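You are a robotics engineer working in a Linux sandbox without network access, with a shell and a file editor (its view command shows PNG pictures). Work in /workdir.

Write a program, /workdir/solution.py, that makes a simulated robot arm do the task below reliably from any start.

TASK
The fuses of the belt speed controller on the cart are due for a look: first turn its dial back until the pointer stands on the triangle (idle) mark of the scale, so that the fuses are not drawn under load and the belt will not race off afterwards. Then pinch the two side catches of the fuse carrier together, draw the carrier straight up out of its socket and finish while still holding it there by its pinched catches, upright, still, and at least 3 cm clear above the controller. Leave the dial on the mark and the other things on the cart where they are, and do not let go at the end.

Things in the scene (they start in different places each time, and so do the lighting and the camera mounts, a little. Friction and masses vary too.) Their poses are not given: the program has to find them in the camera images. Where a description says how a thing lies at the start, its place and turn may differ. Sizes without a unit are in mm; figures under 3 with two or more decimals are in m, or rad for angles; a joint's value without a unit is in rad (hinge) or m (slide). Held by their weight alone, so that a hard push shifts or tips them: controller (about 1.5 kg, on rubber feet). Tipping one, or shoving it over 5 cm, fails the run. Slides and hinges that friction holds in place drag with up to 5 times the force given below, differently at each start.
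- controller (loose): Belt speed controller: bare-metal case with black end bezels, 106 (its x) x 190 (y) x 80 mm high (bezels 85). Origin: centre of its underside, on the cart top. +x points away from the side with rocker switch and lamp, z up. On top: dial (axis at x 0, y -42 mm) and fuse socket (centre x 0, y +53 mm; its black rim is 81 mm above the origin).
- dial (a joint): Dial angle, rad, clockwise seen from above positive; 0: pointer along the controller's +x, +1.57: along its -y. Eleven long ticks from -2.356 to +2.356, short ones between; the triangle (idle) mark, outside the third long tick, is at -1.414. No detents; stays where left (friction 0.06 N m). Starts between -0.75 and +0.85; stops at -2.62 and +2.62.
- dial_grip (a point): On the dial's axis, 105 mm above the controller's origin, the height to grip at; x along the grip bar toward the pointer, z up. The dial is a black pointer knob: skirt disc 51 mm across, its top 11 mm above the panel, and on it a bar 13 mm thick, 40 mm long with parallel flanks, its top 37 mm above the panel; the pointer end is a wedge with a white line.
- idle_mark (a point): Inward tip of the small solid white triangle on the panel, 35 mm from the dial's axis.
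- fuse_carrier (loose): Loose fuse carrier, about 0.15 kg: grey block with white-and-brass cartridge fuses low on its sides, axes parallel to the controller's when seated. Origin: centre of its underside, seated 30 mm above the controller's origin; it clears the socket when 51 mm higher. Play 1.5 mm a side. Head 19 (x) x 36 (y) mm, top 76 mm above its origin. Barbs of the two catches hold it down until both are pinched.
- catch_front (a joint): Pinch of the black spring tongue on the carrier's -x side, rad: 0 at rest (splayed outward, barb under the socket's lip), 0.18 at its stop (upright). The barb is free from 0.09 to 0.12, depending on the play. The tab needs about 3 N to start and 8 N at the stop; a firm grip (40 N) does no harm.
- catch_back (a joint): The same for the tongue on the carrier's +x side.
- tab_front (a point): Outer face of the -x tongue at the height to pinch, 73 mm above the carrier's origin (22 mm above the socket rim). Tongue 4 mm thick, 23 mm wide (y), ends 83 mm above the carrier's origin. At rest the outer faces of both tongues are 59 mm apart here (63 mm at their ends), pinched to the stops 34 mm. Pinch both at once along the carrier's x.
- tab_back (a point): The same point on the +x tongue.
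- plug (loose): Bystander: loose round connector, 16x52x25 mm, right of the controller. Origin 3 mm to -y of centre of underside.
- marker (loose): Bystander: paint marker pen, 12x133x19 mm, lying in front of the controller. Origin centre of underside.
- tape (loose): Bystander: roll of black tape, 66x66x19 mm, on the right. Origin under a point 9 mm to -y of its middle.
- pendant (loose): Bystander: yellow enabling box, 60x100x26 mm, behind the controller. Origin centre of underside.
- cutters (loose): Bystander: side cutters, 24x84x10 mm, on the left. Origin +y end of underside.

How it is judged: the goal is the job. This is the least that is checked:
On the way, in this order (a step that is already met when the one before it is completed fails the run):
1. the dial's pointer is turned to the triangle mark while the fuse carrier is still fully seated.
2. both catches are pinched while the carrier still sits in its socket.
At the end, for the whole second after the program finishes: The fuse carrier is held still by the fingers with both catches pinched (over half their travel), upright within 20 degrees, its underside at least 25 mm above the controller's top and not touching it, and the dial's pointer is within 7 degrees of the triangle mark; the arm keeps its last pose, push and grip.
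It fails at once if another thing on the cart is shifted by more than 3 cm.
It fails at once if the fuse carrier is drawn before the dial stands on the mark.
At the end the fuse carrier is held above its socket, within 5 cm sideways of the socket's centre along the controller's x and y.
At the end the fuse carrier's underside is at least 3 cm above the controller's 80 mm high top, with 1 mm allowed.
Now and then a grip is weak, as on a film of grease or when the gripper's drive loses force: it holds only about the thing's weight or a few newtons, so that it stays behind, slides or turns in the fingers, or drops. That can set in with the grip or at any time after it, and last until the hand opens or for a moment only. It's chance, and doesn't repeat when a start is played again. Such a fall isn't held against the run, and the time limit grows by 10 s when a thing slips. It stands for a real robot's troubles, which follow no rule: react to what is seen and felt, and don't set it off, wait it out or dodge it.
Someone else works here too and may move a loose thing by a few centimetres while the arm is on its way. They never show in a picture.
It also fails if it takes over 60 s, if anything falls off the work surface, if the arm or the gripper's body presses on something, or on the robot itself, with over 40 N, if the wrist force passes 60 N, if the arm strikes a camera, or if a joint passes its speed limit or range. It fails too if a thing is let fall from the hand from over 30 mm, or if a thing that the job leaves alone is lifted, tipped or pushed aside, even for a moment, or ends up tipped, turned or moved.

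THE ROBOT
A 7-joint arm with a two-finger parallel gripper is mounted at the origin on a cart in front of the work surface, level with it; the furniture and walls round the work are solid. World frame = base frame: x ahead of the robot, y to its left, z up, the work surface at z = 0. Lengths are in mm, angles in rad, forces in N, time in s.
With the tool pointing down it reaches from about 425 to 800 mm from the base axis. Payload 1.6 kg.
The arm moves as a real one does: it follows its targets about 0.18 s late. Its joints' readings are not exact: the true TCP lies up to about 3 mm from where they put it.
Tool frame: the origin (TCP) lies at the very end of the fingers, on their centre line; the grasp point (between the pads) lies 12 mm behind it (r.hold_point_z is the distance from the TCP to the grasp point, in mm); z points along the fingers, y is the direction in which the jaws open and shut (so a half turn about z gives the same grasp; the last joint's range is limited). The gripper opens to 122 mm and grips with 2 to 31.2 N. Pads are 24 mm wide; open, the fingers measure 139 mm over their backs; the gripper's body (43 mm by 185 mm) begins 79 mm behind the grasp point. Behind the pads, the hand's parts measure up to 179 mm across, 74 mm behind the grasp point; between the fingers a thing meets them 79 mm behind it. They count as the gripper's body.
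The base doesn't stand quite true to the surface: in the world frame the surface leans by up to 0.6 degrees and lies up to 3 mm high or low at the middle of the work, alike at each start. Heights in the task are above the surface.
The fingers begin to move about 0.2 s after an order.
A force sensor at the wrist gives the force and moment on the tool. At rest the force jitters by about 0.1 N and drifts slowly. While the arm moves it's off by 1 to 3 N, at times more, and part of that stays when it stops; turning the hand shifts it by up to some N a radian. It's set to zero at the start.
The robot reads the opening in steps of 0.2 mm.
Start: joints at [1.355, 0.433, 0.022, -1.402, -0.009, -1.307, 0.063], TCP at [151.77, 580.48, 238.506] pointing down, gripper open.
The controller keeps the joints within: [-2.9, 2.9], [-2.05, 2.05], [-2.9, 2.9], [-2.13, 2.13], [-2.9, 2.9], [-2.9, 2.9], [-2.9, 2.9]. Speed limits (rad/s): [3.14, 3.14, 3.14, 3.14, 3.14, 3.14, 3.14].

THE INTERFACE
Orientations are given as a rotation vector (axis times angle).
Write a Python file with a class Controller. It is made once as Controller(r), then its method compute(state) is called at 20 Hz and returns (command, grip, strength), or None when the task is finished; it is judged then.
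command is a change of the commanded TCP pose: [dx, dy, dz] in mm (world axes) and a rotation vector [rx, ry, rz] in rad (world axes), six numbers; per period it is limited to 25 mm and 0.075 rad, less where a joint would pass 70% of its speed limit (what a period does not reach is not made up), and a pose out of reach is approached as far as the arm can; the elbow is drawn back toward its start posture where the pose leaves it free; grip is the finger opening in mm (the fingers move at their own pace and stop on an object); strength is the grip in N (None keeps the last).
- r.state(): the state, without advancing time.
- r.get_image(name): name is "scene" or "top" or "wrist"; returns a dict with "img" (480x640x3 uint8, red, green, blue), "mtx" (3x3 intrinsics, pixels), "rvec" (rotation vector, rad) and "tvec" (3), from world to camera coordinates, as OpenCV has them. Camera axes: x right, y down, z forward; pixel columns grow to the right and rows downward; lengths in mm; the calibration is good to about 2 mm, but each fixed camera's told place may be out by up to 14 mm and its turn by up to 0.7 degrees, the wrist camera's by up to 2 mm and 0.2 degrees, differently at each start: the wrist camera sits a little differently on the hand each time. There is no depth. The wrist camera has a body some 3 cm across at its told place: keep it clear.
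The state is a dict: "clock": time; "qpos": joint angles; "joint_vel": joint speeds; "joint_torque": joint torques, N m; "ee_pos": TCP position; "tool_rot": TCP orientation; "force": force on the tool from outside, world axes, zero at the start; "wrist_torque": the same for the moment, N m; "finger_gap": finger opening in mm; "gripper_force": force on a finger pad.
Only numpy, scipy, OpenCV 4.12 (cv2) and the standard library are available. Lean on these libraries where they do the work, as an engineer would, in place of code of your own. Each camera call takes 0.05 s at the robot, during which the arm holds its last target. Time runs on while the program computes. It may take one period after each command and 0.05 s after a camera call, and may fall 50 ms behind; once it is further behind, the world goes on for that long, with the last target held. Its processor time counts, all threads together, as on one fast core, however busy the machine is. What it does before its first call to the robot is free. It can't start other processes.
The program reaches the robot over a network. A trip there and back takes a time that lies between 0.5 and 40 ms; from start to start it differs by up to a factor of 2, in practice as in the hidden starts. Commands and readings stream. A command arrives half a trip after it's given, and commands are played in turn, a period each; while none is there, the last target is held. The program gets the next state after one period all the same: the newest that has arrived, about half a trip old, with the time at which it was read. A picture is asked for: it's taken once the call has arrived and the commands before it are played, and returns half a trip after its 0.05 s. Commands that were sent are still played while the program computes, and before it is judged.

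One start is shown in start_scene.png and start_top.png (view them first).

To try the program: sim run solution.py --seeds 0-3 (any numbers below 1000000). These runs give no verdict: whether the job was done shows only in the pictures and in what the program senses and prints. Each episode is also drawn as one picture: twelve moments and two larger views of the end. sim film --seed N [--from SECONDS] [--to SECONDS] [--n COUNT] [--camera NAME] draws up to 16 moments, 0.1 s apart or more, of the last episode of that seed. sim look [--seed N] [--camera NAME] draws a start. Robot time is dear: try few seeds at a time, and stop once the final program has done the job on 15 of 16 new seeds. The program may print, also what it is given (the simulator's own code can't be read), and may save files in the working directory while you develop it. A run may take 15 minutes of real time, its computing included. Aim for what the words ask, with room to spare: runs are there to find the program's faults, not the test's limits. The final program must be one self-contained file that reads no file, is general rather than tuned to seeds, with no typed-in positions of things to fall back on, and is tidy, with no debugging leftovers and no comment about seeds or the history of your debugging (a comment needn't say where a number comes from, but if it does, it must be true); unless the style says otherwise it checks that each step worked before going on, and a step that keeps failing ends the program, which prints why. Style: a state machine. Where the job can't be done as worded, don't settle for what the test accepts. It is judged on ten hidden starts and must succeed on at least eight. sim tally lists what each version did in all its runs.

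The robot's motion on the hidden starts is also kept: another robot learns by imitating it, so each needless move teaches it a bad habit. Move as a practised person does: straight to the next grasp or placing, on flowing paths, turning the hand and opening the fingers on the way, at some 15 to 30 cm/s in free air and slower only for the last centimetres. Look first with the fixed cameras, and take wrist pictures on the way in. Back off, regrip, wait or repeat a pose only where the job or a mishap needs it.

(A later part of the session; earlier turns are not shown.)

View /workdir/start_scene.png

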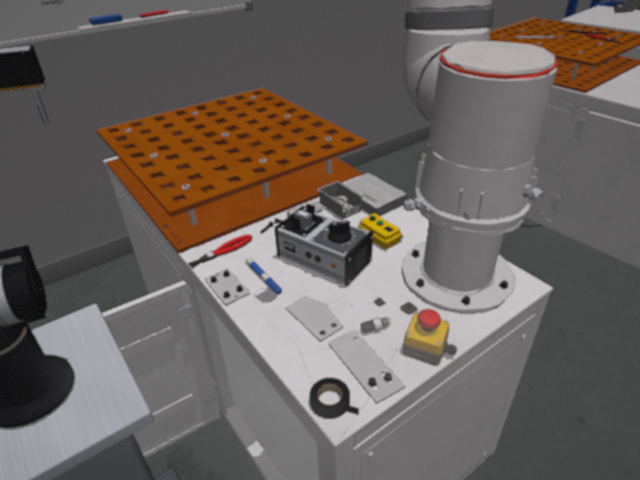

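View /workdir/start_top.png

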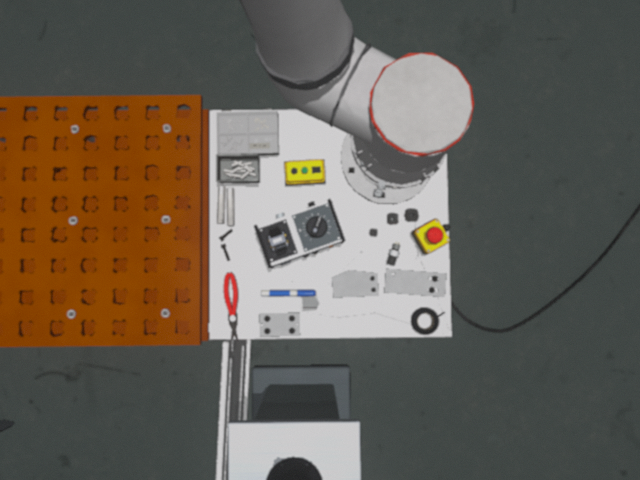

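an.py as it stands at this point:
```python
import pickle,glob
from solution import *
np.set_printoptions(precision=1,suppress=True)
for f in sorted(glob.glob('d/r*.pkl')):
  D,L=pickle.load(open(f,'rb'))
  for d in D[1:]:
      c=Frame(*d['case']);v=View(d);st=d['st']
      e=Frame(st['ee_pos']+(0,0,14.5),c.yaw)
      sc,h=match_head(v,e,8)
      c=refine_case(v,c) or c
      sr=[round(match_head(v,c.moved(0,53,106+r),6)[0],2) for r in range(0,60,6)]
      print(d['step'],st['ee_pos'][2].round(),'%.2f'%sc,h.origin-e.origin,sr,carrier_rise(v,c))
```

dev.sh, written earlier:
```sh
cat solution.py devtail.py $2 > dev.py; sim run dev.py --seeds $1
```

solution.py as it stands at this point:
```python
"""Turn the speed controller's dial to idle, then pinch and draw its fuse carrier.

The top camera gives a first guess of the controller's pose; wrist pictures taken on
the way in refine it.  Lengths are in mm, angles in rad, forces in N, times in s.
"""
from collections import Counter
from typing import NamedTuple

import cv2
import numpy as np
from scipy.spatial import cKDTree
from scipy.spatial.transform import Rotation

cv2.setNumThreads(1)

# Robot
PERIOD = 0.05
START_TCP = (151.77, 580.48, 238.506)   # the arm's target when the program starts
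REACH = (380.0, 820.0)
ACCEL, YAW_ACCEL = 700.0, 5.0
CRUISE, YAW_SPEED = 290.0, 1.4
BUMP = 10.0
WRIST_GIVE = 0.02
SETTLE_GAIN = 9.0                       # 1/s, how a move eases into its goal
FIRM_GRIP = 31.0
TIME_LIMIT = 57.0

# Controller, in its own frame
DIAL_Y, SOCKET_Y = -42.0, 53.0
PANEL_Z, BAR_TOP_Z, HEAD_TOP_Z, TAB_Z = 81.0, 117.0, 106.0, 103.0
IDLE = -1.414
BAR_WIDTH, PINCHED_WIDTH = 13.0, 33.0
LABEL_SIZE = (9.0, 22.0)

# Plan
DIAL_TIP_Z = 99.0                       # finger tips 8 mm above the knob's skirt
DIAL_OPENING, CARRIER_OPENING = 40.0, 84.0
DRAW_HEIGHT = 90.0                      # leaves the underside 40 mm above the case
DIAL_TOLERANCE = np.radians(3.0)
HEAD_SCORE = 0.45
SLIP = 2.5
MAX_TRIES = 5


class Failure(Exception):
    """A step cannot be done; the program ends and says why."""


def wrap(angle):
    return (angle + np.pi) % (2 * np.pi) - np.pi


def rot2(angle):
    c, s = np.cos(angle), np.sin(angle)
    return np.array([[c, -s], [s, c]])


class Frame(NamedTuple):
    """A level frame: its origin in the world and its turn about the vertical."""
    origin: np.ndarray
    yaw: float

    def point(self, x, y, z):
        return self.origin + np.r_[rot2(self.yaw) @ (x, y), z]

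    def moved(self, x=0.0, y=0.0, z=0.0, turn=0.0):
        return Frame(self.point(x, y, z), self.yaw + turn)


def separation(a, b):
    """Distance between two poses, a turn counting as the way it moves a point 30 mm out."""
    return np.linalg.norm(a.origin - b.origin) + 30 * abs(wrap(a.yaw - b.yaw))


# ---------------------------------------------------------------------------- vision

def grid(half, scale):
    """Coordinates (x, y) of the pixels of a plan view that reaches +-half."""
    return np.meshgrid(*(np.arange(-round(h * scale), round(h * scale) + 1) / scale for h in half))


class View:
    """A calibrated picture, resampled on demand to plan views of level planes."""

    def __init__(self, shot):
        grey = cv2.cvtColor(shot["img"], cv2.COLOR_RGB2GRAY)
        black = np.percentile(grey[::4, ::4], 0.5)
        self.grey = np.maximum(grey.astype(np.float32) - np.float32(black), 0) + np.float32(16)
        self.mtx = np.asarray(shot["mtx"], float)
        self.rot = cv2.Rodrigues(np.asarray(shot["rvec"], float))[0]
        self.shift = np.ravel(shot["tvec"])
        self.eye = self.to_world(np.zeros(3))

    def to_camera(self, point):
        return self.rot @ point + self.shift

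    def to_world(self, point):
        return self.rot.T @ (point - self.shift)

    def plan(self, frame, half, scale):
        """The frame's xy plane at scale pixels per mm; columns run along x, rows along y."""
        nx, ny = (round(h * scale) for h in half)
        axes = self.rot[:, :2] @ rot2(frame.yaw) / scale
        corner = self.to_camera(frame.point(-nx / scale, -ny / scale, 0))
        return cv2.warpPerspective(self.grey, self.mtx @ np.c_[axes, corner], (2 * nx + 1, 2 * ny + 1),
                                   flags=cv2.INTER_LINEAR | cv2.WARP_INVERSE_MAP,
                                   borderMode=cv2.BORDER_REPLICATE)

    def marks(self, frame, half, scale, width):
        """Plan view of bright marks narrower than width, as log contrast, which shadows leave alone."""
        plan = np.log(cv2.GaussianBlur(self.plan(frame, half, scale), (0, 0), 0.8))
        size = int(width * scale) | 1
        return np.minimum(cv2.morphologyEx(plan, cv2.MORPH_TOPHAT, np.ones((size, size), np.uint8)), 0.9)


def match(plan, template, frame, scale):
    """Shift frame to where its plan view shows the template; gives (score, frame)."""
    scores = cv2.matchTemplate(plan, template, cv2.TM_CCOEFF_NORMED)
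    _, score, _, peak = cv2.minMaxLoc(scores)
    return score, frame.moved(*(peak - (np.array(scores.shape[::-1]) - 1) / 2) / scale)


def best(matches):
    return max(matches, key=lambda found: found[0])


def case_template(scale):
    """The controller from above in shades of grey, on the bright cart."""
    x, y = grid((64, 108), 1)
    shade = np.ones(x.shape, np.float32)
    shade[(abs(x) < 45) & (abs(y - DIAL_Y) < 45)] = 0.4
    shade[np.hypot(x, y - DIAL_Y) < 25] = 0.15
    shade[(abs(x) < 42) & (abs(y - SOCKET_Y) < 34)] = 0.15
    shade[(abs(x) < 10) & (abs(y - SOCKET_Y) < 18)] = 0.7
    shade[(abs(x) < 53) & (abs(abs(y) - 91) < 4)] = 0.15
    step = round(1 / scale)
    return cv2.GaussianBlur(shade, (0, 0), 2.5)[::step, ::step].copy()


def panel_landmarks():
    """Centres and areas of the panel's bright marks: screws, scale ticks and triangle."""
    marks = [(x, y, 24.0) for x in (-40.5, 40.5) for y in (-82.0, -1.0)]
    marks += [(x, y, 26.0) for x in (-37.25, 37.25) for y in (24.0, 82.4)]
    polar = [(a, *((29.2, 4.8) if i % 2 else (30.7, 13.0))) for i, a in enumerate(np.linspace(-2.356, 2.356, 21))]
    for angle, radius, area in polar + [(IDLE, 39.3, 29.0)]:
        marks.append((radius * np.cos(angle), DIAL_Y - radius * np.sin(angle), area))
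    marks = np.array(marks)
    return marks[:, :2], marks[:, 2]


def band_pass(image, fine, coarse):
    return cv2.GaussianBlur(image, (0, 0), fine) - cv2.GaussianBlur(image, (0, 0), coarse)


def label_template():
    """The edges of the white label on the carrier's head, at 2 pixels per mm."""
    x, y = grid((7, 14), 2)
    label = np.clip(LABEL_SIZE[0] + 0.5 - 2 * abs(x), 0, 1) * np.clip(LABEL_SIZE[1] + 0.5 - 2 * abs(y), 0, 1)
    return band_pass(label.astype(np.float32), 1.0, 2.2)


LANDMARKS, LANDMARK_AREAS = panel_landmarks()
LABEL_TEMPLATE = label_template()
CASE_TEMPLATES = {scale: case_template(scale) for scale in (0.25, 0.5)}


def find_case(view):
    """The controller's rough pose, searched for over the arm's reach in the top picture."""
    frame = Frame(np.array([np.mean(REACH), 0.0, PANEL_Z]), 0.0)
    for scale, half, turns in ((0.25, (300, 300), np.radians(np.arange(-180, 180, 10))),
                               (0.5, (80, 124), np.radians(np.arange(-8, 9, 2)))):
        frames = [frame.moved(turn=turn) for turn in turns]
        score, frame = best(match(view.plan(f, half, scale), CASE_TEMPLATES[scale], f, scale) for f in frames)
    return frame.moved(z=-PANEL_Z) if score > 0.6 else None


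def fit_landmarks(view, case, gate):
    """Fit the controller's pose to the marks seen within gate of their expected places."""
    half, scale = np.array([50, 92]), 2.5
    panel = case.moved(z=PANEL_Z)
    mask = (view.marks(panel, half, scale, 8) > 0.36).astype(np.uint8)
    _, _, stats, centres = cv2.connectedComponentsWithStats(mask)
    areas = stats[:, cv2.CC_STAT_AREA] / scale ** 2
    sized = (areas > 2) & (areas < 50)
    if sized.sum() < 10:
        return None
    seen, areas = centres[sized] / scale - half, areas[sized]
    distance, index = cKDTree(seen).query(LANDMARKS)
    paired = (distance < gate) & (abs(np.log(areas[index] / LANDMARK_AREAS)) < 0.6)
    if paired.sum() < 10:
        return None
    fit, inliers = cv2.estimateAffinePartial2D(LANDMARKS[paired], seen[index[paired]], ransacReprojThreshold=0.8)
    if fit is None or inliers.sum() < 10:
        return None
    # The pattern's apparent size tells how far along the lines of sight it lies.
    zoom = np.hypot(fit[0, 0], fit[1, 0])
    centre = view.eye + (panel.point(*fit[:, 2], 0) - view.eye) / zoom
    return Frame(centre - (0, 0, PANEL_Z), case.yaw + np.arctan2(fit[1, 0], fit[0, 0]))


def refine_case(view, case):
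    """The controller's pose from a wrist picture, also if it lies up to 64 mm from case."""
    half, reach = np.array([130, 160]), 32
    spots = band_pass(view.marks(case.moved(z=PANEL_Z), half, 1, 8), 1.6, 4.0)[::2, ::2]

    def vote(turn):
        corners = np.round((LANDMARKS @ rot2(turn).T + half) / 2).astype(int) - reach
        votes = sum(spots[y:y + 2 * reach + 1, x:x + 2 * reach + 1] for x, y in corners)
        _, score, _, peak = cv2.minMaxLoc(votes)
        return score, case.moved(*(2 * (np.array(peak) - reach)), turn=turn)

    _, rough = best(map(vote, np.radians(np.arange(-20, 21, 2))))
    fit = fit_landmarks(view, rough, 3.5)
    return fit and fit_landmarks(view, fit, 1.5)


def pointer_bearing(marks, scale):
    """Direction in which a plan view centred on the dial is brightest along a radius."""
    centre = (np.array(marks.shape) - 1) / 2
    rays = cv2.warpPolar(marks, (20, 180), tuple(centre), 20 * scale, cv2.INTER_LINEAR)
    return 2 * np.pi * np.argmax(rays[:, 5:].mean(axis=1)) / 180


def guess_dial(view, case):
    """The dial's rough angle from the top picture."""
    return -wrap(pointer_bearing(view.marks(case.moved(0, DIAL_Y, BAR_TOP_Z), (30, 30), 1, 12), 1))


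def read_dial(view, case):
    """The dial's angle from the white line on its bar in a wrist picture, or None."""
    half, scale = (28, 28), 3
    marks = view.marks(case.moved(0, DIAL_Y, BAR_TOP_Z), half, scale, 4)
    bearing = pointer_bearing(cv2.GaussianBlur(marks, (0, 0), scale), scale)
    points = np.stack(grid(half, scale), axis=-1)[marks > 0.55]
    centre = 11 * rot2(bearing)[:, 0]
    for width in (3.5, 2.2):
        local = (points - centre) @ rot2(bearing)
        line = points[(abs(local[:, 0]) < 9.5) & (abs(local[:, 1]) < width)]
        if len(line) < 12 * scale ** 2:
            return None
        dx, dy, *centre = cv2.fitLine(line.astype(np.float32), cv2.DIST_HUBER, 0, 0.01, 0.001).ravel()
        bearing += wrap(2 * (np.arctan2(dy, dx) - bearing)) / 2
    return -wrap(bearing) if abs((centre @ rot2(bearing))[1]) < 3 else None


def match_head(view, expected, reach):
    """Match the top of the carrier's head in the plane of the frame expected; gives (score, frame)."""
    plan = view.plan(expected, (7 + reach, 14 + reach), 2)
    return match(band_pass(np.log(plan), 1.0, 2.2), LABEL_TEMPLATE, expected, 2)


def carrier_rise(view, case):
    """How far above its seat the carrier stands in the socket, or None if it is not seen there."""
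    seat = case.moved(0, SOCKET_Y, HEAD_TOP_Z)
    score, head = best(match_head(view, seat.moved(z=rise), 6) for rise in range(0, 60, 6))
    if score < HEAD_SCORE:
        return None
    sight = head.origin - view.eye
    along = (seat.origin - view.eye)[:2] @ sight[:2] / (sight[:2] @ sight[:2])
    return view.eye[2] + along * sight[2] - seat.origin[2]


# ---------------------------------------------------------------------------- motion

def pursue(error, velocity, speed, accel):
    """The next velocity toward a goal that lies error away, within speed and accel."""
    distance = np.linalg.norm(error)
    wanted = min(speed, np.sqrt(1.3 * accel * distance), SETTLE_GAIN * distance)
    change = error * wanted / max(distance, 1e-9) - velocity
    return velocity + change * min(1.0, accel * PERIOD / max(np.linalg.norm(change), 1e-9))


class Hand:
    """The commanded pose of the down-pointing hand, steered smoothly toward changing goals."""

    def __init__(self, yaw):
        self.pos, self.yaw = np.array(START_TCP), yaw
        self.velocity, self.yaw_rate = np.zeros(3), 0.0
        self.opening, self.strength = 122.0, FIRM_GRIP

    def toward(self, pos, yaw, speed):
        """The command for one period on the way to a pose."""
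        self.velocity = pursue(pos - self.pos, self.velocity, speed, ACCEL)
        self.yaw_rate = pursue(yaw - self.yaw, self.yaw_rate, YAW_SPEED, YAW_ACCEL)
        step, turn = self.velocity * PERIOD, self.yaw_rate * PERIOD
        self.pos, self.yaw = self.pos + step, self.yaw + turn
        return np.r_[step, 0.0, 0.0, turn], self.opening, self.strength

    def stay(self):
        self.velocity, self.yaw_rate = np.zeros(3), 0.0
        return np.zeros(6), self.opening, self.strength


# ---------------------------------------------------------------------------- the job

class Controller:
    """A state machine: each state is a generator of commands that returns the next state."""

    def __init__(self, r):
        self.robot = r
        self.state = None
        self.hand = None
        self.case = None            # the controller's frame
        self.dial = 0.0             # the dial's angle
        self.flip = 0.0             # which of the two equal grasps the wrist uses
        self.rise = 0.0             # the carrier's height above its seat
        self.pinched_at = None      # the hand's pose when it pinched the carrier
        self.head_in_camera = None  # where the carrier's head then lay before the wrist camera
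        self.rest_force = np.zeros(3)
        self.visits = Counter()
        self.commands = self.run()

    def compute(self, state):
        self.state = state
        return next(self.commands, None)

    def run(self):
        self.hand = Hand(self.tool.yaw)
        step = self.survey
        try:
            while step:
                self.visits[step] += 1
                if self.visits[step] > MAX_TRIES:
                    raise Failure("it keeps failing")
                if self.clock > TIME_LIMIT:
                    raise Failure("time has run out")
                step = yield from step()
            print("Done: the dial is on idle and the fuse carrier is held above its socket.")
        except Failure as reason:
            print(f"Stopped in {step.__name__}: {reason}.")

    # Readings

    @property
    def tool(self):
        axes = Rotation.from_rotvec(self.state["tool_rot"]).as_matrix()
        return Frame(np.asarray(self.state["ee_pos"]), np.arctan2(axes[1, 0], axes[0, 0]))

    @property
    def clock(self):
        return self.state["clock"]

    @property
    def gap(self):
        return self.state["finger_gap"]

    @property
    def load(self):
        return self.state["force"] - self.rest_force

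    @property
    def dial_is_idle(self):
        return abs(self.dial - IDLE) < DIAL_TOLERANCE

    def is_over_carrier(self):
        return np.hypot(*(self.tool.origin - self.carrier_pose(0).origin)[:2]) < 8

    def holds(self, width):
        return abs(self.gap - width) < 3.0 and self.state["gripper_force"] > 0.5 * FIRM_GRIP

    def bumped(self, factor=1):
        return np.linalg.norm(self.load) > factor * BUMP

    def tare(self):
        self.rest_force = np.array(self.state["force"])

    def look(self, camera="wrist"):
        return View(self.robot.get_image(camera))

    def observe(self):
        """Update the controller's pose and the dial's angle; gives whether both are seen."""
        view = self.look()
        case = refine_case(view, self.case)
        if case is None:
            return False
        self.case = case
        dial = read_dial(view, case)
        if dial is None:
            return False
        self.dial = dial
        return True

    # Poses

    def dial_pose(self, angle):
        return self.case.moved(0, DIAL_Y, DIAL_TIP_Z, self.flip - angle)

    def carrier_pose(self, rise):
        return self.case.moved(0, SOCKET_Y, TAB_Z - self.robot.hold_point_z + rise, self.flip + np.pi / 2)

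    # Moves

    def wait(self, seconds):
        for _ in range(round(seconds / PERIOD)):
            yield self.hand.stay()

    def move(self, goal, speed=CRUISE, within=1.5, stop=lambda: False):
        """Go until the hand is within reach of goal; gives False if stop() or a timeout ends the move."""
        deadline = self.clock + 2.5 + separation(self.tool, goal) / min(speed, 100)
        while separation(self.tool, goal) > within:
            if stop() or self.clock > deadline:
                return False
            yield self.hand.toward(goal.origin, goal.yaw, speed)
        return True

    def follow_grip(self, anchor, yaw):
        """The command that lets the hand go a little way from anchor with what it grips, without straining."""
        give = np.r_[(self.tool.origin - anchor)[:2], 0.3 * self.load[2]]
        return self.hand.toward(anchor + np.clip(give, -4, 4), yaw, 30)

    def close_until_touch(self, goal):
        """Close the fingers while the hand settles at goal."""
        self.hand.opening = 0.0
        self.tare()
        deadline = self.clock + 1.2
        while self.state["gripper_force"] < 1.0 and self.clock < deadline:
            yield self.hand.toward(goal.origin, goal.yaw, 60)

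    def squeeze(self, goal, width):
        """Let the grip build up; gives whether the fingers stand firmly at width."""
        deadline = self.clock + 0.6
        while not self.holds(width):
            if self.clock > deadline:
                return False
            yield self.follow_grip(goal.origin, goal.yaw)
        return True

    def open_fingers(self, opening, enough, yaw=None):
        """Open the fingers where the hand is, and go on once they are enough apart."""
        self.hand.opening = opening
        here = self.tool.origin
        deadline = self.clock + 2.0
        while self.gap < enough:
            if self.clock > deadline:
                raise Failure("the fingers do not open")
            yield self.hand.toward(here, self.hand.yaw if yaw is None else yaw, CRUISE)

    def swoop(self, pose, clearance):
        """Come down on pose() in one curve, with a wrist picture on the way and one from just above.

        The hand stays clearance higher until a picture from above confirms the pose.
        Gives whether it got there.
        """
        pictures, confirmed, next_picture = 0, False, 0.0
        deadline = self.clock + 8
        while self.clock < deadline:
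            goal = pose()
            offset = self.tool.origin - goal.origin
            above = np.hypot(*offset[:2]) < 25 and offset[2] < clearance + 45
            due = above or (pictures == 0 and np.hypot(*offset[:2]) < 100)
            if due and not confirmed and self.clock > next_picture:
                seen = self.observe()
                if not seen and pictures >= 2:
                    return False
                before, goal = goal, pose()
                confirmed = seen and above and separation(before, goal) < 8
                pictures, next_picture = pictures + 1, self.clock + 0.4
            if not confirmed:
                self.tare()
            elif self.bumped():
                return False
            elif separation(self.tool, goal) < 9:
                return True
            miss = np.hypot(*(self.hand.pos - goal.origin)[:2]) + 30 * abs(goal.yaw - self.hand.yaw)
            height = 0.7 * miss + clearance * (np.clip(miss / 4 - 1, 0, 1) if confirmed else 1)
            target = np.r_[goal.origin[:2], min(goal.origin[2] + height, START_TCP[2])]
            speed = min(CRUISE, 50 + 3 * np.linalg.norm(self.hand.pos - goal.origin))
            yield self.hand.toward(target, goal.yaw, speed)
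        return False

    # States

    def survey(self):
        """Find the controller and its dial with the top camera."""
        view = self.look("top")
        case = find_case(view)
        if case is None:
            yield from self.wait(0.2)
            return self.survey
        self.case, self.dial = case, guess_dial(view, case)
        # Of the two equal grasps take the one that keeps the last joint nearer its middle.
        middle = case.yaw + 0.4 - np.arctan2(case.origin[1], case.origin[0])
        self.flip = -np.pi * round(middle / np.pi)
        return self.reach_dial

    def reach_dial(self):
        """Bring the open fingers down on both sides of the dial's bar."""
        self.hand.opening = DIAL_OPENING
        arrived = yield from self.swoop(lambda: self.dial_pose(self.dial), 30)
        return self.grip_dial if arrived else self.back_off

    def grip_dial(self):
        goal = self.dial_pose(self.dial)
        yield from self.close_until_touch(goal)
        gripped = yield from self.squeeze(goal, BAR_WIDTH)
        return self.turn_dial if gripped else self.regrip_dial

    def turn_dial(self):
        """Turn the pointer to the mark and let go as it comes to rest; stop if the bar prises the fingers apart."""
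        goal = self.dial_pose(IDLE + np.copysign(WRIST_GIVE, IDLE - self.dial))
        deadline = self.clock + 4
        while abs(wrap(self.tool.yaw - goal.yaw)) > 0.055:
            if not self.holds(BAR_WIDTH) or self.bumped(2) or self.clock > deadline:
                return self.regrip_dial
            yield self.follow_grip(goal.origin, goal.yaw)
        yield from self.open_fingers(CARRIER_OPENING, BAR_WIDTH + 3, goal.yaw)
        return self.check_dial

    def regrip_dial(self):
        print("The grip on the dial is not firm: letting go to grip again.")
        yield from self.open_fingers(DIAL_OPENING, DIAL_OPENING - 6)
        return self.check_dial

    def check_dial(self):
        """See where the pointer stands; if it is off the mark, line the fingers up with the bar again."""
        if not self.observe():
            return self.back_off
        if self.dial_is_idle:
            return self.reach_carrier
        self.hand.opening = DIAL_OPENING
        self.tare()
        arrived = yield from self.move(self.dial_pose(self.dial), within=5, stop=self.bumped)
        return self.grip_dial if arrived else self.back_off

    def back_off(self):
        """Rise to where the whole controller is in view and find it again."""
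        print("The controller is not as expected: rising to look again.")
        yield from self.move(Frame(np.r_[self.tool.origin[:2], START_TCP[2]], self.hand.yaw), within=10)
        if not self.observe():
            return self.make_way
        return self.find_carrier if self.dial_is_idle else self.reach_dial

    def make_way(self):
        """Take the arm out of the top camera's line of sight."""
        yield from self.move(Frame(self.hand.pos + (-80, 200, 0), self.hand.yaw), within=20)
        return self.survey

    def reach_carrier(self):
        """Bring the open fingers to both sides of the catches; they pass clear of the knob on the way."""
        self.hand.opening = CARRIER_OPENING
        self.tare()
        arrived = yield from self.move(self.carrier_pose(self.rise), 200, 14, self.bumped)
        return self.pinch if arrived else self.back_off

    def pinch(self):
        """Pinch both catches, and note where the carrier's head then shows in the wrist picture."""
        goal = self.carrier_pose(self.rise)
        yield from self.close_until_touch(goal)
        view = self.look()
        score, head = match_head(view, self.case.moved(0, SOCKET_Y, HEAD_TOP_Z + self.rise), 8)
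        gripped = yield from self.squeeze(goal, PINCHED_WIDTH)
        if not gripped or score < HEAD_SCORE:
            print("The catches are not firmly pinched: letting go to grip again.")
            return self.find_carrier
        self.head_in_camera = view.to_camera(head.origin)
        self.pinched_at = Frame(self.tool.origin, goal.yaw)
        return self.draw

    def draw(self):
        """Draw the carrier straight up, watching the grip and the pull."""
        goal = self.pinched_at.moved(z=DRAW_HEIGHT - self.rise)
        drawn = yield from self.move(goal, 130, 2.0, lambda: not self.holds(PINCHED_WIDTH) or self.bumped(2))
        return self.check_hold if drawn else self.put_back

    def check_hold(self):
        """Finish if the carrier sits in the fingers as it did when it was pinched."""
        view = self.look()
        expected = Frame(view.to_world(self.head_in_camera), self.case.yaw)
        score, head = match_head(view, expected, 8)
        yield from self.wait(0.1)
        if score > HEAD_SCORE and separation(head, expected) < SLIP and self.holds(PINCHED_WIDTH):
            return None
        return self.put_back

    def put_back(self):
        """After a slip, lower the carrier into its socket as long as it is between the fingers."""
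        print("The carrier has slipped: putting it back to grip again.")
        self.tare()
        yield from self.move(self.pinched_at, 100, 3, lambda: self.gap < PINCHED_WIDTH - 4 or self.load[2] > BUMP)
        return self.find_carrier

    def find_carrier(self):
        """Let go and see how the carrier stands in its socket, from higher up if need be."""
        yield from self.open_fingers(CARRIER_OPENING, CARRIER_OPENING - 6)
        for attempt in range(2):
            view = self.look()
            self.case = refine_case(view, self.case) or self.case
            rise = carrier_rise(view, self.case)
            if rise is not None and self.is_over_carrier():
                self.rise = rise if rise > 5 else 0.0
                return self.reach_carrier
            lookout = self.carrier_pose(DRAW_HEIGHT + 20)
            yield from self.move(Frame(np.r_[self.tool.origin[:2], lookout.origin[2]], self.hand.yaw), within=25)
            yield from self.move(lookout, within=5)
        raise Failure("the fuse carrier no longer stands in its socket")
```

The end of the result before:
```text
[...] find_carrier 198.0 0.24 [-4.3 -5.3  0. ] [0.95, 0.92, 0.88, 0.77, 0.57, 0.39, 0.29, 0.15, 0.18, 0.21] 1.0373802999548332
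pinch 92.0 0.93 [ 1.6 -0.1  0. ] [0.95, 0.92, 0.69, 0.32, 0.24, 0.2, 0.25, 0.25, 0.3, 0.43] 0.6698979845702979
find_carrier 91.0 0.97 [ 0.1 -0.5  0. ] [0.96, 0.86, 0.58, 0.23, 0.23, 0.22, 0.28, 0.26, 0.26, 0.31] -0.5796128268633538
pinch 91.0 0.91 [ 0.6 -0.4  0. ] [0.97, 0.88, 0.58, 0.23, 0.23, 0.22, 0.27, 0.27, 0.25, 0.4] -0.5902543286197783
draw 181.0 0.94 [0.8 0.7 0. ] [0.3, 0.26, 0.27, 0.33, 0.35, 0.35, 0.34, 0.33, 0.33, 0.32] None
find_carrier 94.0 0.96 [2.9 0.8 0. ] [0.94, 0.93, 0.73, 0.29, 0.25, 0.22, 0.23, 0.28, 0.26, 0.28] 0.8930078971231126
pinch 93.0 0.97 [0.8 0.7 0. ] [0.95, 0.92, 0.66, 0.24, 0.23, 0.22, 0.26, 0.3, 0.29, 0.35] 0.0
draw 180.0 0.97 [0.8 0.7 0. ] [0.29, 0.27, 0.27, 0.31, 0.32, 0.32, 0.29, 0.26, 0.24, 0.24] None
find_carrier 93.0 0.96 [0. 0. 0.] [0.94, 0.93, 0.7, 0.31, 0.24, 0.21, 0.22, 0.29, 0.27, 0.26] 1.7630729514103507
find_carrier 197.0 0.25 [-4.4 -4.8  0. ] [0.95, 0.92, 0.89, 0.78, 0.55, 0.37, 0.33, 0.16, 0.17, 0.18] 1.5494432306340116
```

```bash
cd /workdir; sed -i 's/^HEAD_SCORE = 0.45/HEAD_SCORE = 0.58/' solution.py; mkdir -p d/old; mv d/r*.pkl d/old; sh dev.sh 5-12 | grep -v drawn
```

```text
seed 5: ran (10.86 s)
  peaks (forces smoothed over 0.04 s; joint_speed as a share of its limit): {'wrist_N': 7.3, 'joint_speed': 0.43}
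  printed:
    0.00 reach_dial gap 122.0 F [0. 0. 0.]
      obs 2.97 True [616.5 -51.9  -0.9] 0.13 dial 0.646 tcp [563. -15. 225.] cpu 0.031
      obs 3.45 True [616.9 -52.   -0.4] 0.129 dial 0.644 tcp [608. -77. 169.] cpu 0.029
    4.08 grip_dial gap 40.1 F [ 1.  -0.3  1.6]
    4.53 turn_dial gap 12.9 F [ 0.4 -0.3  4.2]
      obs 6.78 True [617.9 -49.5  -1.1] 0.13 dial -1.403 tcp [622. -92.  95.] cpu 0.026
    6.78 reach_carrier gap 19.6 F [ 0.3 -0.2  0.8]
    7.61 pinch gap 84.0 F [ 0.6 -1.8  1.5]
      head 0.85 [0. 0.]
    8.19 draw gap 32.7 F [ 0.3 -0.2  7.2]
      head 0.84 [1.  0.5]
    9.34 check_hold gap 32.7 F [ 0.5 -0.1  0.6]
    Done: the dial is on idle and the fuse carrier is held above its socket.
    9.53 end gap 32.7 F [ 0.3 -0.4  0.4]
    d/r9218438642.pkl
seed 6: ran (9.87 s)
  peaks (forces smoothed over 0.04 s; joint_speed as a share of its limit): {'wrist_N': 8.75, 'joint_speed': 0.44}
  printed:
    0.00 reach_dial gap 122.0 F [0. 0. 0.]
      obs 2.87 True [590.7 -25.2   1.1] 0.173 dial -0.525 tcp [541.   5. 224.] cpu 0.031
      obs 3.30 True [591.  -25.3   1.6] 0.173 dial -0.525 tcp [583. -47. 175.] cpu 0.041
    3.93 grip_dial gap 40.1 F [0.7 0.2 1.2]
    4.38 turn_dial gap 12.9 F [0.2 0.3 3.4]
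      obs 5.78 True [592.1 -24.7   1.5] 0.173 dial -1.408 tcp [598. -66.  98.] cpu 0.025
    5.78 reach_carrier gap 19.4 F [-0.6  0.5  1.1]
    6.62 pinch gap 84.0 F [-0.1 -1.   1.2]
      head 0.94 [1. 0.]
    7.20 draw gap 32.5 F [-0.4  0.5  6.6]
      head 0.93 [1.  0.5]
    8.35 check_hold gap 32.5 F [-0.1  0.1  0.1]
    Done: the dial is on idle and the fuse carrier is held above its socket.
    8.53 end gap 32.5 F [-0.2  0.2  0.1]
    d/r9218437595.pkl
seed 7: ran (10.3 s)
  peaks (forces smoothed over 0.04 s; joint_speed as a share of its limit): {'wrist_N': 9.13, 'joint_speed': 0.4}
  printed:
    0.00 reach_dial gap 122.0 F [0. 0. 0.]
      obs 2.92 True [590.7 -40.6   0.3] 0.106 dial 0.258 tcp [547. -11. 223.] cpu 0.028
      obs 3.35 True [591.2 -40.7   1.2] 0.104 dial 0.257 tcp [587. -63. 173.] cpu 0.029
    3.93 grip_dial gap 40.1 F [-0.  -0.9  1.9]
    4.38 turn_dial gap 12.9 F [ 0.1 -0.1  3.5]
      obs 6.33 True [591.9 -41.4   0.6] 0.107 dial -1.41 tcp [597. -84.  98.] cpu 0.026
    6.33 reach_carrier gap 20.7 F [0.1 0.5 1.1]
    7.12 pinch gap 84.0 F [-0.2  0.5  1.8]
      head 0.98 [0. 0.]
    7.69 draw gap 32.5 F [0.2 0.7 7. ]
      head 0.97 [-0.   0.5]
    8.79 check_hold gap 32.5 F [0.1 0.1 0. ]
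    Done: the dial is on idle and the fuse carrier is held above its socket.
    8.97 end gap 32.5 F [ 0.5  0.2 -0.2]
    d/r9218441150.pkl
seed 8: ran (10.08 s)
  peaks (forces smoothed over 0.04 s; joint_speed as a share of its limit): {'wrist_N': 9.36, 'joint_speed': 0.4}
  printed:
    0.00 reach_dial gap 122.0 F [0. 0. 0.]
      obs 2.86 True [578.6 -24.   -0.1] 0.356 dial 0.231 tcp [543.   1. 222.] cpu 0.025
      obs 3.28 True [578.6 -23.4   0.3] 0.357 dial 0.237 tcp [580. -51. 171.] cpu 0.027
    3.85 grip_dial gap 40.1 F [0.8 0.2 1.3]
    4.25 turn_dial gap 12.9 F [0.2 2.4 5.1]
      obs 6.15 True [579.4 -23.9   0.4] 0.357 dial -1.418 tcp [595. -63.  97.] cpu 0.026
    6.15 reach_carrier gap 22.0 F [1.2 0.2 0.2]
    6.92 pinch gap 84.0 F [0.5 1.7 2.4]
      head 0.90 [0. 0.]
    7.49 draw gap 32.5 F [0.4 0.4 7.2]
      head 0.88 [-0.   0.5]
    8.59 check_hold gap 32.5 F [ 0.4 -0.  -0. ]
    Done: the dial is on idle and the fuse carrier is held above its socket.
    8.77 end gap 32.5 F [0.6 0.3 0.1]
    d/r9218445767.pkl
seed 9: ran (13.24 s)
  peaks (forces smoothed over 0.04 s; joint_speed as a share of its limit): {'wrist_N': 6.73, 'joint_speed': 0.62}
  printed:
    0.00 reach_dial gap 122.0 F [0. 0. 0.]
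      obs 2.97 False [642.3 -15.6  -1.4] 0.352 dial -2.478 tcp [609.  20. 223.] cpu 0.023
      obs 3.45 True [641.6 -15.1  -0.5] 0.352 dial 0.722 tcp [655. -36. 169.] cpu 0.027
      obs 3.88 True [642.  -14.7   0.1] 0.348 dial 0.727 tcp [656. -53. 135.] cpu 0.026
    6.41 grip_dial gap 40.1 F [-0.3 -0.   1. ]
    6.86 turn_dial gap 12.9 F [-0.4 -0.9 -1.1]
      obs 9.16 True [642.7 -16.5   0.2] 0.354 dial -1.419 tcp [654. -58.  96.] cpu 0.026
    9.16 reach_carrier gap 19.6 F [0.3 0.3 1.6]
    9.99 pinch gap 84.0 F [-0.3  2.5  1.1]
      head 0.94 [1. 0.]
    10.57 draw gap 32.7 F [-0.4  0.2  6. ]
      head 0.93 [1. 0.]
    11.72 check_hold gap 32.7 F [-0.  -0.2 -0.3]
    Done: the dial is on idle and the fuse carrier is held above its socket.
    11.91 end gap 32.7 F [-0.  -0.2 -0.1]
    d/r9218470222.pkl
seed 10: ran (10.02 s)
  peaks (forces smoothed over 0.04 s; joint_speed as a share of its limit): {'wrist_N': 8.83, 'joint_speed': 0.39}
  printed:
    0.00 reach_dial gap 122.0 F [0. 0. 0.]
      obs 2.82 True [610.5  -4.4  -1.6] 0.071 dial -0.215 tcp [556.  33. 225.] cpu 0.024
      obs 3.30 True [610.7  -4.8  -0.9] 0.072 dial -0.212 tcp [602. -25. 171.] cpu 0.026
    3.93 grip_dial gap 40.1 F [0.6 0.2 1.8]
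    4.38 turn_dial gap 12.9 F [0.3 0.  3.3]
      obs 5.98 True [611.7  -6.8  -1.2] 0.071 dial -1.417 tcp [615. -50.  95.] cpu 0.126
    5.98 reach_carrier gap 19.6 F [0.  0.6 1.1]
    6.77 pinch gap 84.0 F [-0.3  0.8  1.7]
      head 0.85 [ 0.  -0.5]
    7.35 draw gap 32.5 F [0.5 0.5 9.2]
      head 0.85 [-0.5  0.5]
    8.50 check_hold gap 32.5 F [ 0.2 -0.2 -0.3]
    Done: the dial is on idle and the fuse carrier is held above its socket.
    8.68 end gap 32.5 F [-0.1 -0.1 -0.1]
    d/r9218457782.pkl
seed 11: ran (10.77 s)
  peaks (forces smoothed over 0.04 s; joint_speed as a share of its limit): {'wrist_N': 8.61, 'joint_speed': 0.4}
  printed:
    0.00 reach_dial gap 122.0 F [0. 0. 0.]
      obs 2.97 True [601.2 -66.2  -1.8] 0.011 dial 0.64 tcp [536. -35. 223.] cpu 0.205
      obs 3.44 True [600.7 -64.6  -1.7] 0.014 dial 0.638 tcp [585. -96. 168.] cpu 0.026
    4.07 grip_dial gap 40.1 F [ 0.1 -0.2  1.6]
    4.52 turn_dial gap 12.9 F [ 0.1 -0.7  4. ]
      obs 6.77 True [603.2 -66.2  -0.6] 0.018 dial -1.414 tcp [ 602. -108.   94.] cpu 0.061
    6.77 reach_carrier gap 20.7 F [0.3 0.8 0.9]
    7.59 pinch gap 84.0 F [0.  0.  1.4]
      head 0.89 [0.5 0. ]
    8.17 draw gap 32.5 F [ 0.2 -0.2  8.9]
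      head 0.82 [0.  0.5]
    9.27 check_hold gap 32.5 F [ 0.3 -0.3  0.3]
    Done: the dial is on idle and the fuse carrier is held above its socket.
    9.44 end gap 32.5 F [0.1 0.2 0.6]
    d/r9218465412.pkl
seed 12: ran (10.05 s)
  peaks (forces smoothed over 0.04 s; joint_speed as a share of its limit): {'wrist_N': 9.1, 'joint_speed': 0.4}
  printed:
    0.00 reach_dial gap 122.0 F [0. 0. 0.]
      obs 2.77 True [611.2   7.1   0.6] 0.083 dial -0.1 tcp [556.  48. 225.] cpu 0.027
      obs 3.25 True [611.5   7.    1.3] 0.083 dial -0.084 tcp [601. -14. 171.] cpu 0.026
    3.88 grip_dial gap 40.1 F [-0.2  0.3  1.3]
    4.33 turn_dial gap 12.9 F [-0.2 -0.1  3.1]
      obs 6.03 True [611.9   7.4   1. ] 0.083 dial -1.418 tcp [616. -35.  97.] cpu 0.029
    6.03 reach_carrier gap 20.7 F [0.  0.4 0.7]
    6.82 pinch gap 84.0 F [-0.2  1.2  2. ]
      head 0.86 [0. 0.]
    7.39 draw gap 32.5 F [-0.2  0.2  8.6]
      head 0.86 [0.5 0.5]
    8.54 check_hold gap 32.5 F [0.2 0.2 0. ]
    Done: the dial is on idle and the fuse carrier is held above its socket.
    8.72 end gap 32.5 F [0.  0.4 0.2]
    d/r9218469564.pkl
8 run
```

```bash
cd /workdir; cat > an.py <<'E'
import pickle,glob
from solution import *
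np.set_printoptions(precision=1,suppress=True)
o=[]
for f in sorted(glob.glob('d/r*.pkl')+glob.glob('d/old/r*.pkl')):
  D,L=pickle.load(open(f,'rb'))
  v=View(D[0]);c=find_case(v);g=guess_dial(v,c)
  w=View(D[2]);c2=refine_case(w,Frame(*D[2]['case']));t=read_dial(w,c2)
  sc=match(v.plan(c.moved(z=81),(70,114),.5),CASE_TEMPLATES[.5],c,.5)[0]
  print(f,c.origin-c2.origin,'%.2f yaw %.3f dial %.2f %.2f'%(sc,c.yaw-c2.yaw,g,t))
  o.append(cv2.resize(v.plan(c.moved(0,DIAL_Y,117),(35,35),1)*2,None,fx=4,fy=4))
while len(o)%6:o.append(o[0]*0)
cv2.imwrite('d/m.png',np.vstack([np.hstack(o[i:i+6]) for i in range(0,len(o),6)]).clip(0,255).astype('u1'))
E
python3 an.py
```

View /workdir/d/m.png

```text
d/old/r9218316679.pkl [-10.2   3.9   1.3] 0.94 yaw -0.007 dial -0.07 -0.19
d/old/r9218321244.pkl [-9.5 16.  -0.4] 0.90 yaw -0.013 dial -0.49 -0.49
d/old/r9218324498.pkl [12.7  3.9  0.7] 0.89 yaw -0.008 dial -0.70 -0.58
d/old/r9218343346.pkl [  1.3 -11.9  -0.8] 0.92 yaw 0.013 dial -0.73 -0.70
d/r9218437595.pkl [-1.9 -5.1 -1.6] 0.92 yaw 0.001 dial -0.45 -0.53
d/r9218438642.pkl [-1.8 -0.   0.4] 0.92 yaw -0.025 dial 0.66 0.64
d/r9218441150.pkl [ 4.2 -2.7 -1.2] 0.95 yaw 0.001 dial 0.28 0.26
d/r9218445767.pkl [ 0.7 -7.5 -0.3] 0.93 yaw -0.008 dial 0.35 0.24
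d/r9218457782.pkl [1.3 4.8 0.9] 0.94 yaw -0.002 dial -0.07 -0.21
d/r9218465412.pkl [-14.7  -3.4   1.7] 0.88 yaw -0.014 dial 0.56 0.64
d/r9218469564.pkl [ 0.5  9.  -1.3] 0.93 yaw -0.014 dial -0.00 -0.08
d/r9218470222.pkl [14.5  1.4  0.5] 0.86 yaw -0.003 dial -2.48 0.72
```

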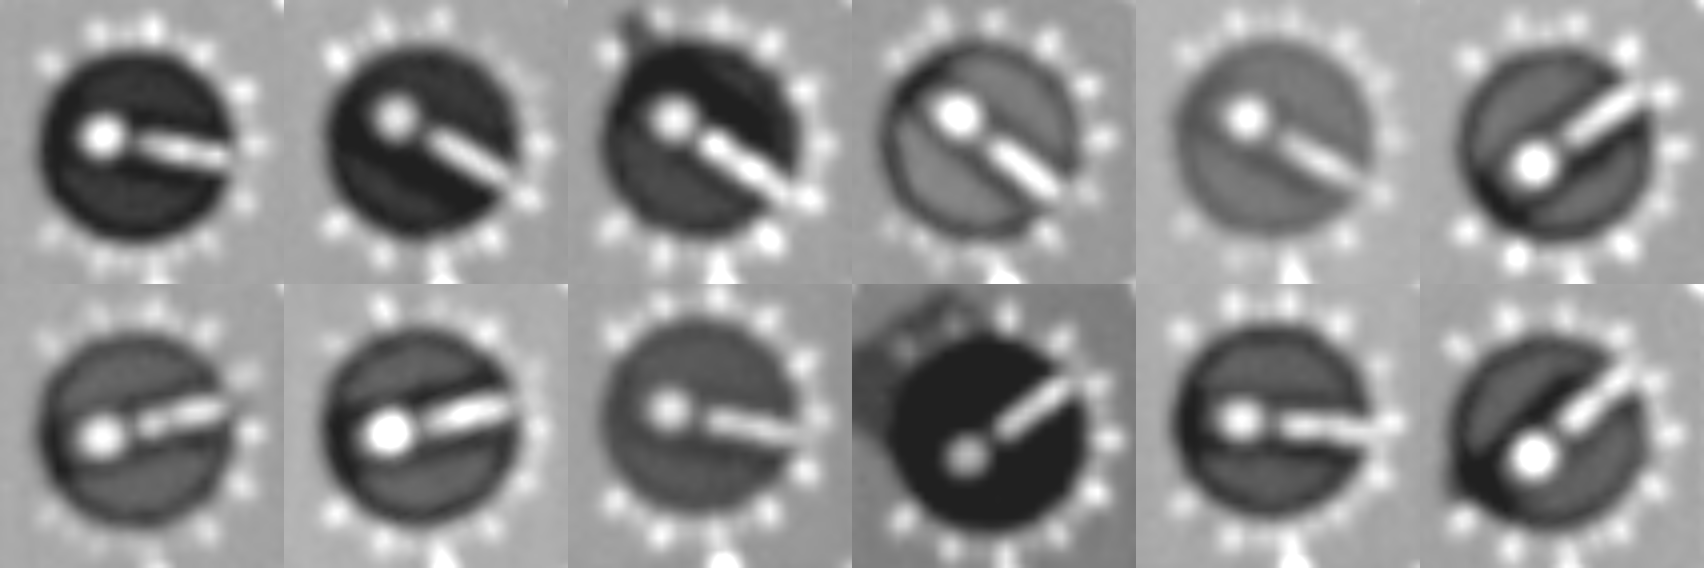

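```bash
cd /workdir; python3 - <<'E'
s=open('solution.py').read()
a=s.index('def pointer_bearing');b=s.index('def read_dial')
s=s[:a]+'''def guess_dial(view, case):
    """The dial's rough angle in the top picture: the axis of the bright marks on its bar."""
    half = (28, 28)
    marks = view.marks(case.moved(0, DIAL_Y, BAR_TOP_Z), half, 1, 12) * (np.hypot(*grid(half, 1)) < 19)
    moments = cv2.moments(np.maximum(marks - 0.4 * marks.max(), 0))
    angle = -np.arctan2(2 * moments["mu11"], moments["mu20"] - moments["mu02"]) / 2
    return DIAL_MIDDLE + wrap(2 * (angle - DIAL_MIDDLE)) / 2


'''+s[b:]
s=s.replace('''    bearing = pointer_bearing(cv2.GaussianBlur(marks, (0, 0), scale), scale)
''','''    rays = cv2.warpPolar(cv2.GaussianBlur(marks, (0, 0), scale), (20, 180), (half[0] * scale, half[1] * scale),
                         20 * scale, cv2.INTER_LINEAR)
    bearing = np.radians(2 * np.argmax(rays[:, 5:].mean(axis=1)))
''')
s=s.replace("IDLE = -1.414\n","IDLE = -1.414\nDIAL_MIDDLE = -0.3                      # about midway between idle and the highest start\n")
s=s.replace("middle = case.yaw + 0.4 -","middle = case.yaw - DIAL_MIDDLE -")
open('solution.py','w').write(s)
E
python3 an.py
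cat > inj.py <<'E'

_D=Controller
class Controller(_D):
    """fault injection, chosen by a counter of lock files"""
    def __init__(s,r):
        super().__init__(r)
        for i,m in enumerate(MODES):
            try: os.close(os.open('d/lock%d'%i,os.O_CREAT|os.O_EXCL)); break
            except FileExistsError: pass
        s.mode=m; s.phase=0; s.nobs=0; print('MODE',m)
    def observe(s):
        v=super().observe(); s.nobs+=1
        if s.mode[0]=='move' and s.nobs==s.mode[1]: s.case=s.case.moved(*s.mode[2],0,.12)
        return v
    def compute(s,st):
        c=super().compute(st)
        if c is None: return c
        m=s.mode
        if s.phase==0:
            if m[0]=='dial' and s._n=='turn_dial': s.phase=1
            if m[0] in('weak','drop') and s._n in('draw','pinch') and st['ee_pos'][2]>m[1] and c[1]==0: s.phase=1; s.t0=st['clock']
            if s.phase: print('INJECT',st['clock'])
        if s.phase==1:
            if c[1]>0 or (m[0]=='drop' and st['clock']>s.t0+.4): s.phase=2
            elif m[0]=='drop': c=(c[0],70,c[2])
            else: c=(c[0],c[1],m[2])
        return c
E
inj(){ rm -f d/lock*; (echo "MODES=$2"; cat inj.py) > d/inj.py; sh dev.sh $1 d/inj.py | grep -v drawn; }; declare -f inj > inj.sh
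inj 13-17 "[('move',1,(30,-25)),('dial',0,2.),('weak',110,3.),('weak',170,2.),('drop',150)]"
```

```text
d/old/r9218316679.pkl [-10.2   3.9   1.3] 0.94 yaw -0.007 dial -0.17 -0.19
d/old/r9218321244.pkl [-9.5 16.  -0.4] 0.90 yaw -0.013 dial -0.52 -0.49
d/old/r9218324498.pkl [12.7  3.9  0.7] 0.89 yaw -0.008 dial -0.61 -0.58
d/old/r9218343346.pkl [  1.3 -11.9  -0.8] 0.92 yaw 0.013 dial -0.69 -0.70
d/r9218437595.pkl [-1.9 -5.1 -1.6] 0.92 yaw 0.001 dial -0.53 -0.53
d/r9218438642.pkl [-1.8 -0.   0.4] 0.92 yaw -0.025 dial 0.65 0.64
d/r9218441150.pkl [ 4.2 -2.7 -1.2] 0.95 yaw 0.001 dial 0.27 0.26
d/r9218445767.pkl [ 0.7 -7.5 -0.3] 0.93 yaw -0.008 dial 0.24 0.24
d/r9218457782.pkl [1.3 4.8 0.9] 0.94 yaw -0.002 dial -0.21 -0.21
d/r9218465412.pkl [-14.7  -3.4   1.7] 0.88 yaw -0.014 dial 0.64 0.64
d/r9218469564.pkl [ 0.5  9.  -1.3] 0.93 yaw -0.014 dial -0.09 -0.08
d/r9218470222.pkl [14.5  1.4  0.5] 0.86 yaw -0.003 dial 0.71 0.72
seed 13: ran (13.85 s)
  peaks (forces smoothed over 0.04 s; joint_speed as a share of its limit): {'wrist_N': 9.01, 'joint_speed': 0.41}
  printed:
    MODE ('weak', 170, 2.0)
    0.00 reach_dial gap 122.0 F [0. 0. 0.]
      obs 2.92 True [654.5   5.8   0.5] 0.12 dial 0.796 tcp [615.  40. 223.] cpu 0.073
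      obs 3.39 True [654.7   5.8   0.6] 0.12 dial 0.801 tcp [659. -15. 169.] cpu 0.031
    3.97 grip_dial gap 40.1 F [0.9 0.4 1.7]
    4.42 turn_dial gap 12.9 F [ 1.7 -0.7  3.1]
      obs 6.77 True [658.    6.5   0.4] 0.121 dial -1.408 tcp [659. -36.  95.] cpu 0.035
    6.77 reach_carrier gap 20.7 F [ 0.2  0.7 -0.4]
    7.54 pinch gap 84.0 F [ 0.6 -0.1  2.6]
      head 0.96 [ 0.5 -0. ]
    8.07 draw gap 32.3 F [-1.8 -0.3  8.3]
    INJECT 8.975
    The carrier has slipped: putting it back to grip again.
    9.03 put_back gap 61.2 F [0.9 0.6 0.2]
    9.22 find_carrier gap 13.7 F [0.5 0.2 1.3]
      rise 11.581052000884995
    9.93 reach_carrier gap 80.9 F [0.8 0.  2. ]
    10.76 pinch gap 84.0 F [0.4 0.3 0.8]
      head 0.93 [1. 0.]
    11.29 draw gap 32.5 F [0.7 0.5 0.6]
      head 0.94 [0.5 0.5]
    12.34 check_hold gap 32.5 F [0.6 0.3 0.1]
    Done: the dial is on idle and the fuse carrier is held above its socket.
    12.53 end gap 32.5 F [0.6 0.3 0.4]
    d/r9218563255.pkl
seed 14: ran (10.97 s)
  peaks (forces smoothed over 0.04 s; joint_speed as a share of its limit): {'wrist_N': 12.84, 'joint_speed': 0.9}
  printed:
    MODE ('move', 1, (30, -25))
    0.00 reach_dial gap 122.0 F [0. 0. 0.]
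      obs 2.97 True [631.5 -44.2  -0.5] 0.391 dial -0.493 tcp [588.   3. 224.] cpu 0.055
      obs 3.71 True [632.2 -44.1   0.8] 0.392 dial -0.495 tcp [678. -74. 152.] cpu 0.072
      obs 4.29 True [632.1 -44.3   0.9] 0.391 dial -0.498 tcp [668. -78. 130.] cpu 0.025
    5.03 grip_dial gap 40.1 F [-0.   0.2  1.5]
    5.48 turn_dial gap 12.9 F [-2.3  1.   4.6]
      obs 6.88 True [633.2 -43.8   0.1] 0.391 dial -1.407 tcp [650. -84.  97.] cpu 0.065
    6.88 reach_carrier gap 19.4 F [0.2 0.2 0.4]
    7.72 pinch gap 84.0 F [0.4 0.6 1.3]
      head 0.94 [0.5 0. ]
    8.30 draw gap 32.5 F [-0.8  0.3  6.2]
      head 0.97 [1.  0.5]
    9.45 check_hold gap 32.5 F [0.3 0.  0.2]
    Done: the dial is on idle and the fuse carrier is held above its socket.
    9.64 end gap 32.5 F [ 0.2 -0.   0.2]
    d/r9218557858.pkl
seed 15: ran (11.61 s)
  peaks (forces smoothed over 0.04 s; joint_speed as a share of its limit): {'wrist_N': 34.65, 'joint_speed': 0.45}
  printed:
    MODE ('weak', 110, 3.0)
    0.00 reach_dial gap 122.0 F [0. 0. 0.]
      obs 2.87 False [599.8 -40.3  -1.9] 0.02 dial -0.344 tcp [543.   5. 228.] cpu 0.032
      obs 3.40 True [599.4 -38.5  -0.1] 0.023 dial -0.355 tcp [590. -66. 166.] cpu 0.027
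    3.98 grip_dial gap 40.1 F [ 0.  -0.5  2. ]
    4.43 turn_dial gap 12.9 F [-0.1 -0.1  3.9]
      obs 5.98 True [598.3 -38.7   1.5] 0.018 dial -1.407 tcp [600. -81.  96.] cpu 0.042
    5.98 reach_carrier gap 19.6 F [0.2 0.6 1. ]
    6.83 pinch gap 84.0 F [0.1 1.3 2. ]
      head 0.85 [-0.5  0. ]
    7.41 draw gap 32.5 F [0.4 0.2 9.1]
    INJECT 7.8083
    The carrier has slipped: putting it back to grip again.
    7.86 put_back gap 47.9 F [ 1.7 -1.2 -0.1]
    8.66 find_carrier gap 60.6 F [-1.7  0.5 12.5]
      rise None
      rise None
    Stopped in find_carrier: the fuse carrier no longer stands in its socket.
    10.28 end gap 84.0 F [0.1 0.1 2.1]
    d/r9218567223.pkl
seed 16: ran (11.51 s)
  peaks (forces smoothed over 0.04 s; joint_speed as a share of its limit): {'wrist_N': 10.09, 'joint_speed': 0.4}
  printed:
    MODE ('dial', 0, 2.0)
    0.00 reach_dial gap 122.0 F [0. 0. 0.]
      obs 2.87 True [632.7  10.9   0.7] 0.159 dial 0.337 tcp [574.  29. 224.] cpu 0.061
      obs 3.30 True [632.9  10.8   1. ] 0.159 dial 0.338 tcp [622. -18. 174.] cpu 0.027
    3.93 grip_dial gap 40.1 F [-0.4 -0.   1.5]
    4.38 turn_dial gap 12.9 F [-0.5  0.3  3.4]
    INJECT 4.3833
    The grip on the dial is not firm: letting go to grip again.
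    4.43 regrip_dial gap 12.9 F [-1.  -0.4  4.9]
      obs 4.83 True [633.3  10.5   1.1] 0.159 dial 0.336 tcp [639. -30.  95.] cpu 0.062
    4.83 check_dial gap 35.5 F [0.3 0.  1.7]
    5.02 grip_dial gap 39.9 F [-0.2 -0.1  1.5]
    5.47 turn_dial gap 12.9 F [0.1 0.3 1.8]
      obs 7.47 True [635.1   9.3   0.6] 0.158 dial -1.424 tcp [639. -33. 100.] cpu 0.026
    7.47 reach_carrier gap 19.4 F [-0.   0.   1.8]
    8.30 pinch gap 84.0 F [ 0.2 -1.3  1.7]
      head 0.90 [ 0.  -0.5]
    8.84 draw gap 32.3 F [ 1.1 -0.5  6. ]
      head 0.85 [-0.   0.5]
    9.99 check_hold gap 32.5 F [ 0.3 -0.1 -0.1]
    Done: the dial is on idle and the fuse carrier is held above its socket.
    10.18 end gap 32.5 F [ 0.3  0.1 -0.3]
    d/r9218560827.pkl
seed 17: ran (12.55 s)
  peaks (forces smoothed over 0.04 s; joint_speed as a share of its limit): {'wrist_N': 8.98, 'joint_speed': 0.39}
  printed:
    MODE ('drop', 150)
    0.00 reach_dial gap 122.0 F [0. 0. 0.]
      obs 2.92 True [622.7 -47.8   1.1] 0.167 dial -0.177 tcp [559.  -4. 227.] cpu 0.023
      obs 3.45 True [623.1 -47.7   1.5] 0.167 dial -0.179 tcp [615. -73. 168.] cpu 0.024
    4.08 grip_dial gap 40.1 F [0.6 0.4 1.1]
    4.53 turn_dial gap 12.9 F [-0.3  0.2  3.8]
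      obs 6.17 True [622.5 -46.8   1.1] 0.167 dial -1.414 tcp [630. -89.  97.] cpu 0.024
    6.17 reach_carrier gap 20.7 F [0.7 0.5 0.7]
    6.95 pinch gap 84.0 F [1.1 2.  1.3]
      head 0.96 [0. 0.]
    7.53 draw gap 32.5 F [-0.3  0.4  6.7]
    INJECT 8.225
    The carrier has slipped: putting it back to grip again.
    8.47 put_back gap 34.0 F [0.1 0.2 0.2]
    9.18 find_carrier gap 24.5 F [0.1 0.5 1.6]
    Stopped in find_carrier: the fingers do not open.
    11.22 end gap 38.4 F [-4.5 -0.2 -1.3]
    d/r9218577048.pkl
5 run
```

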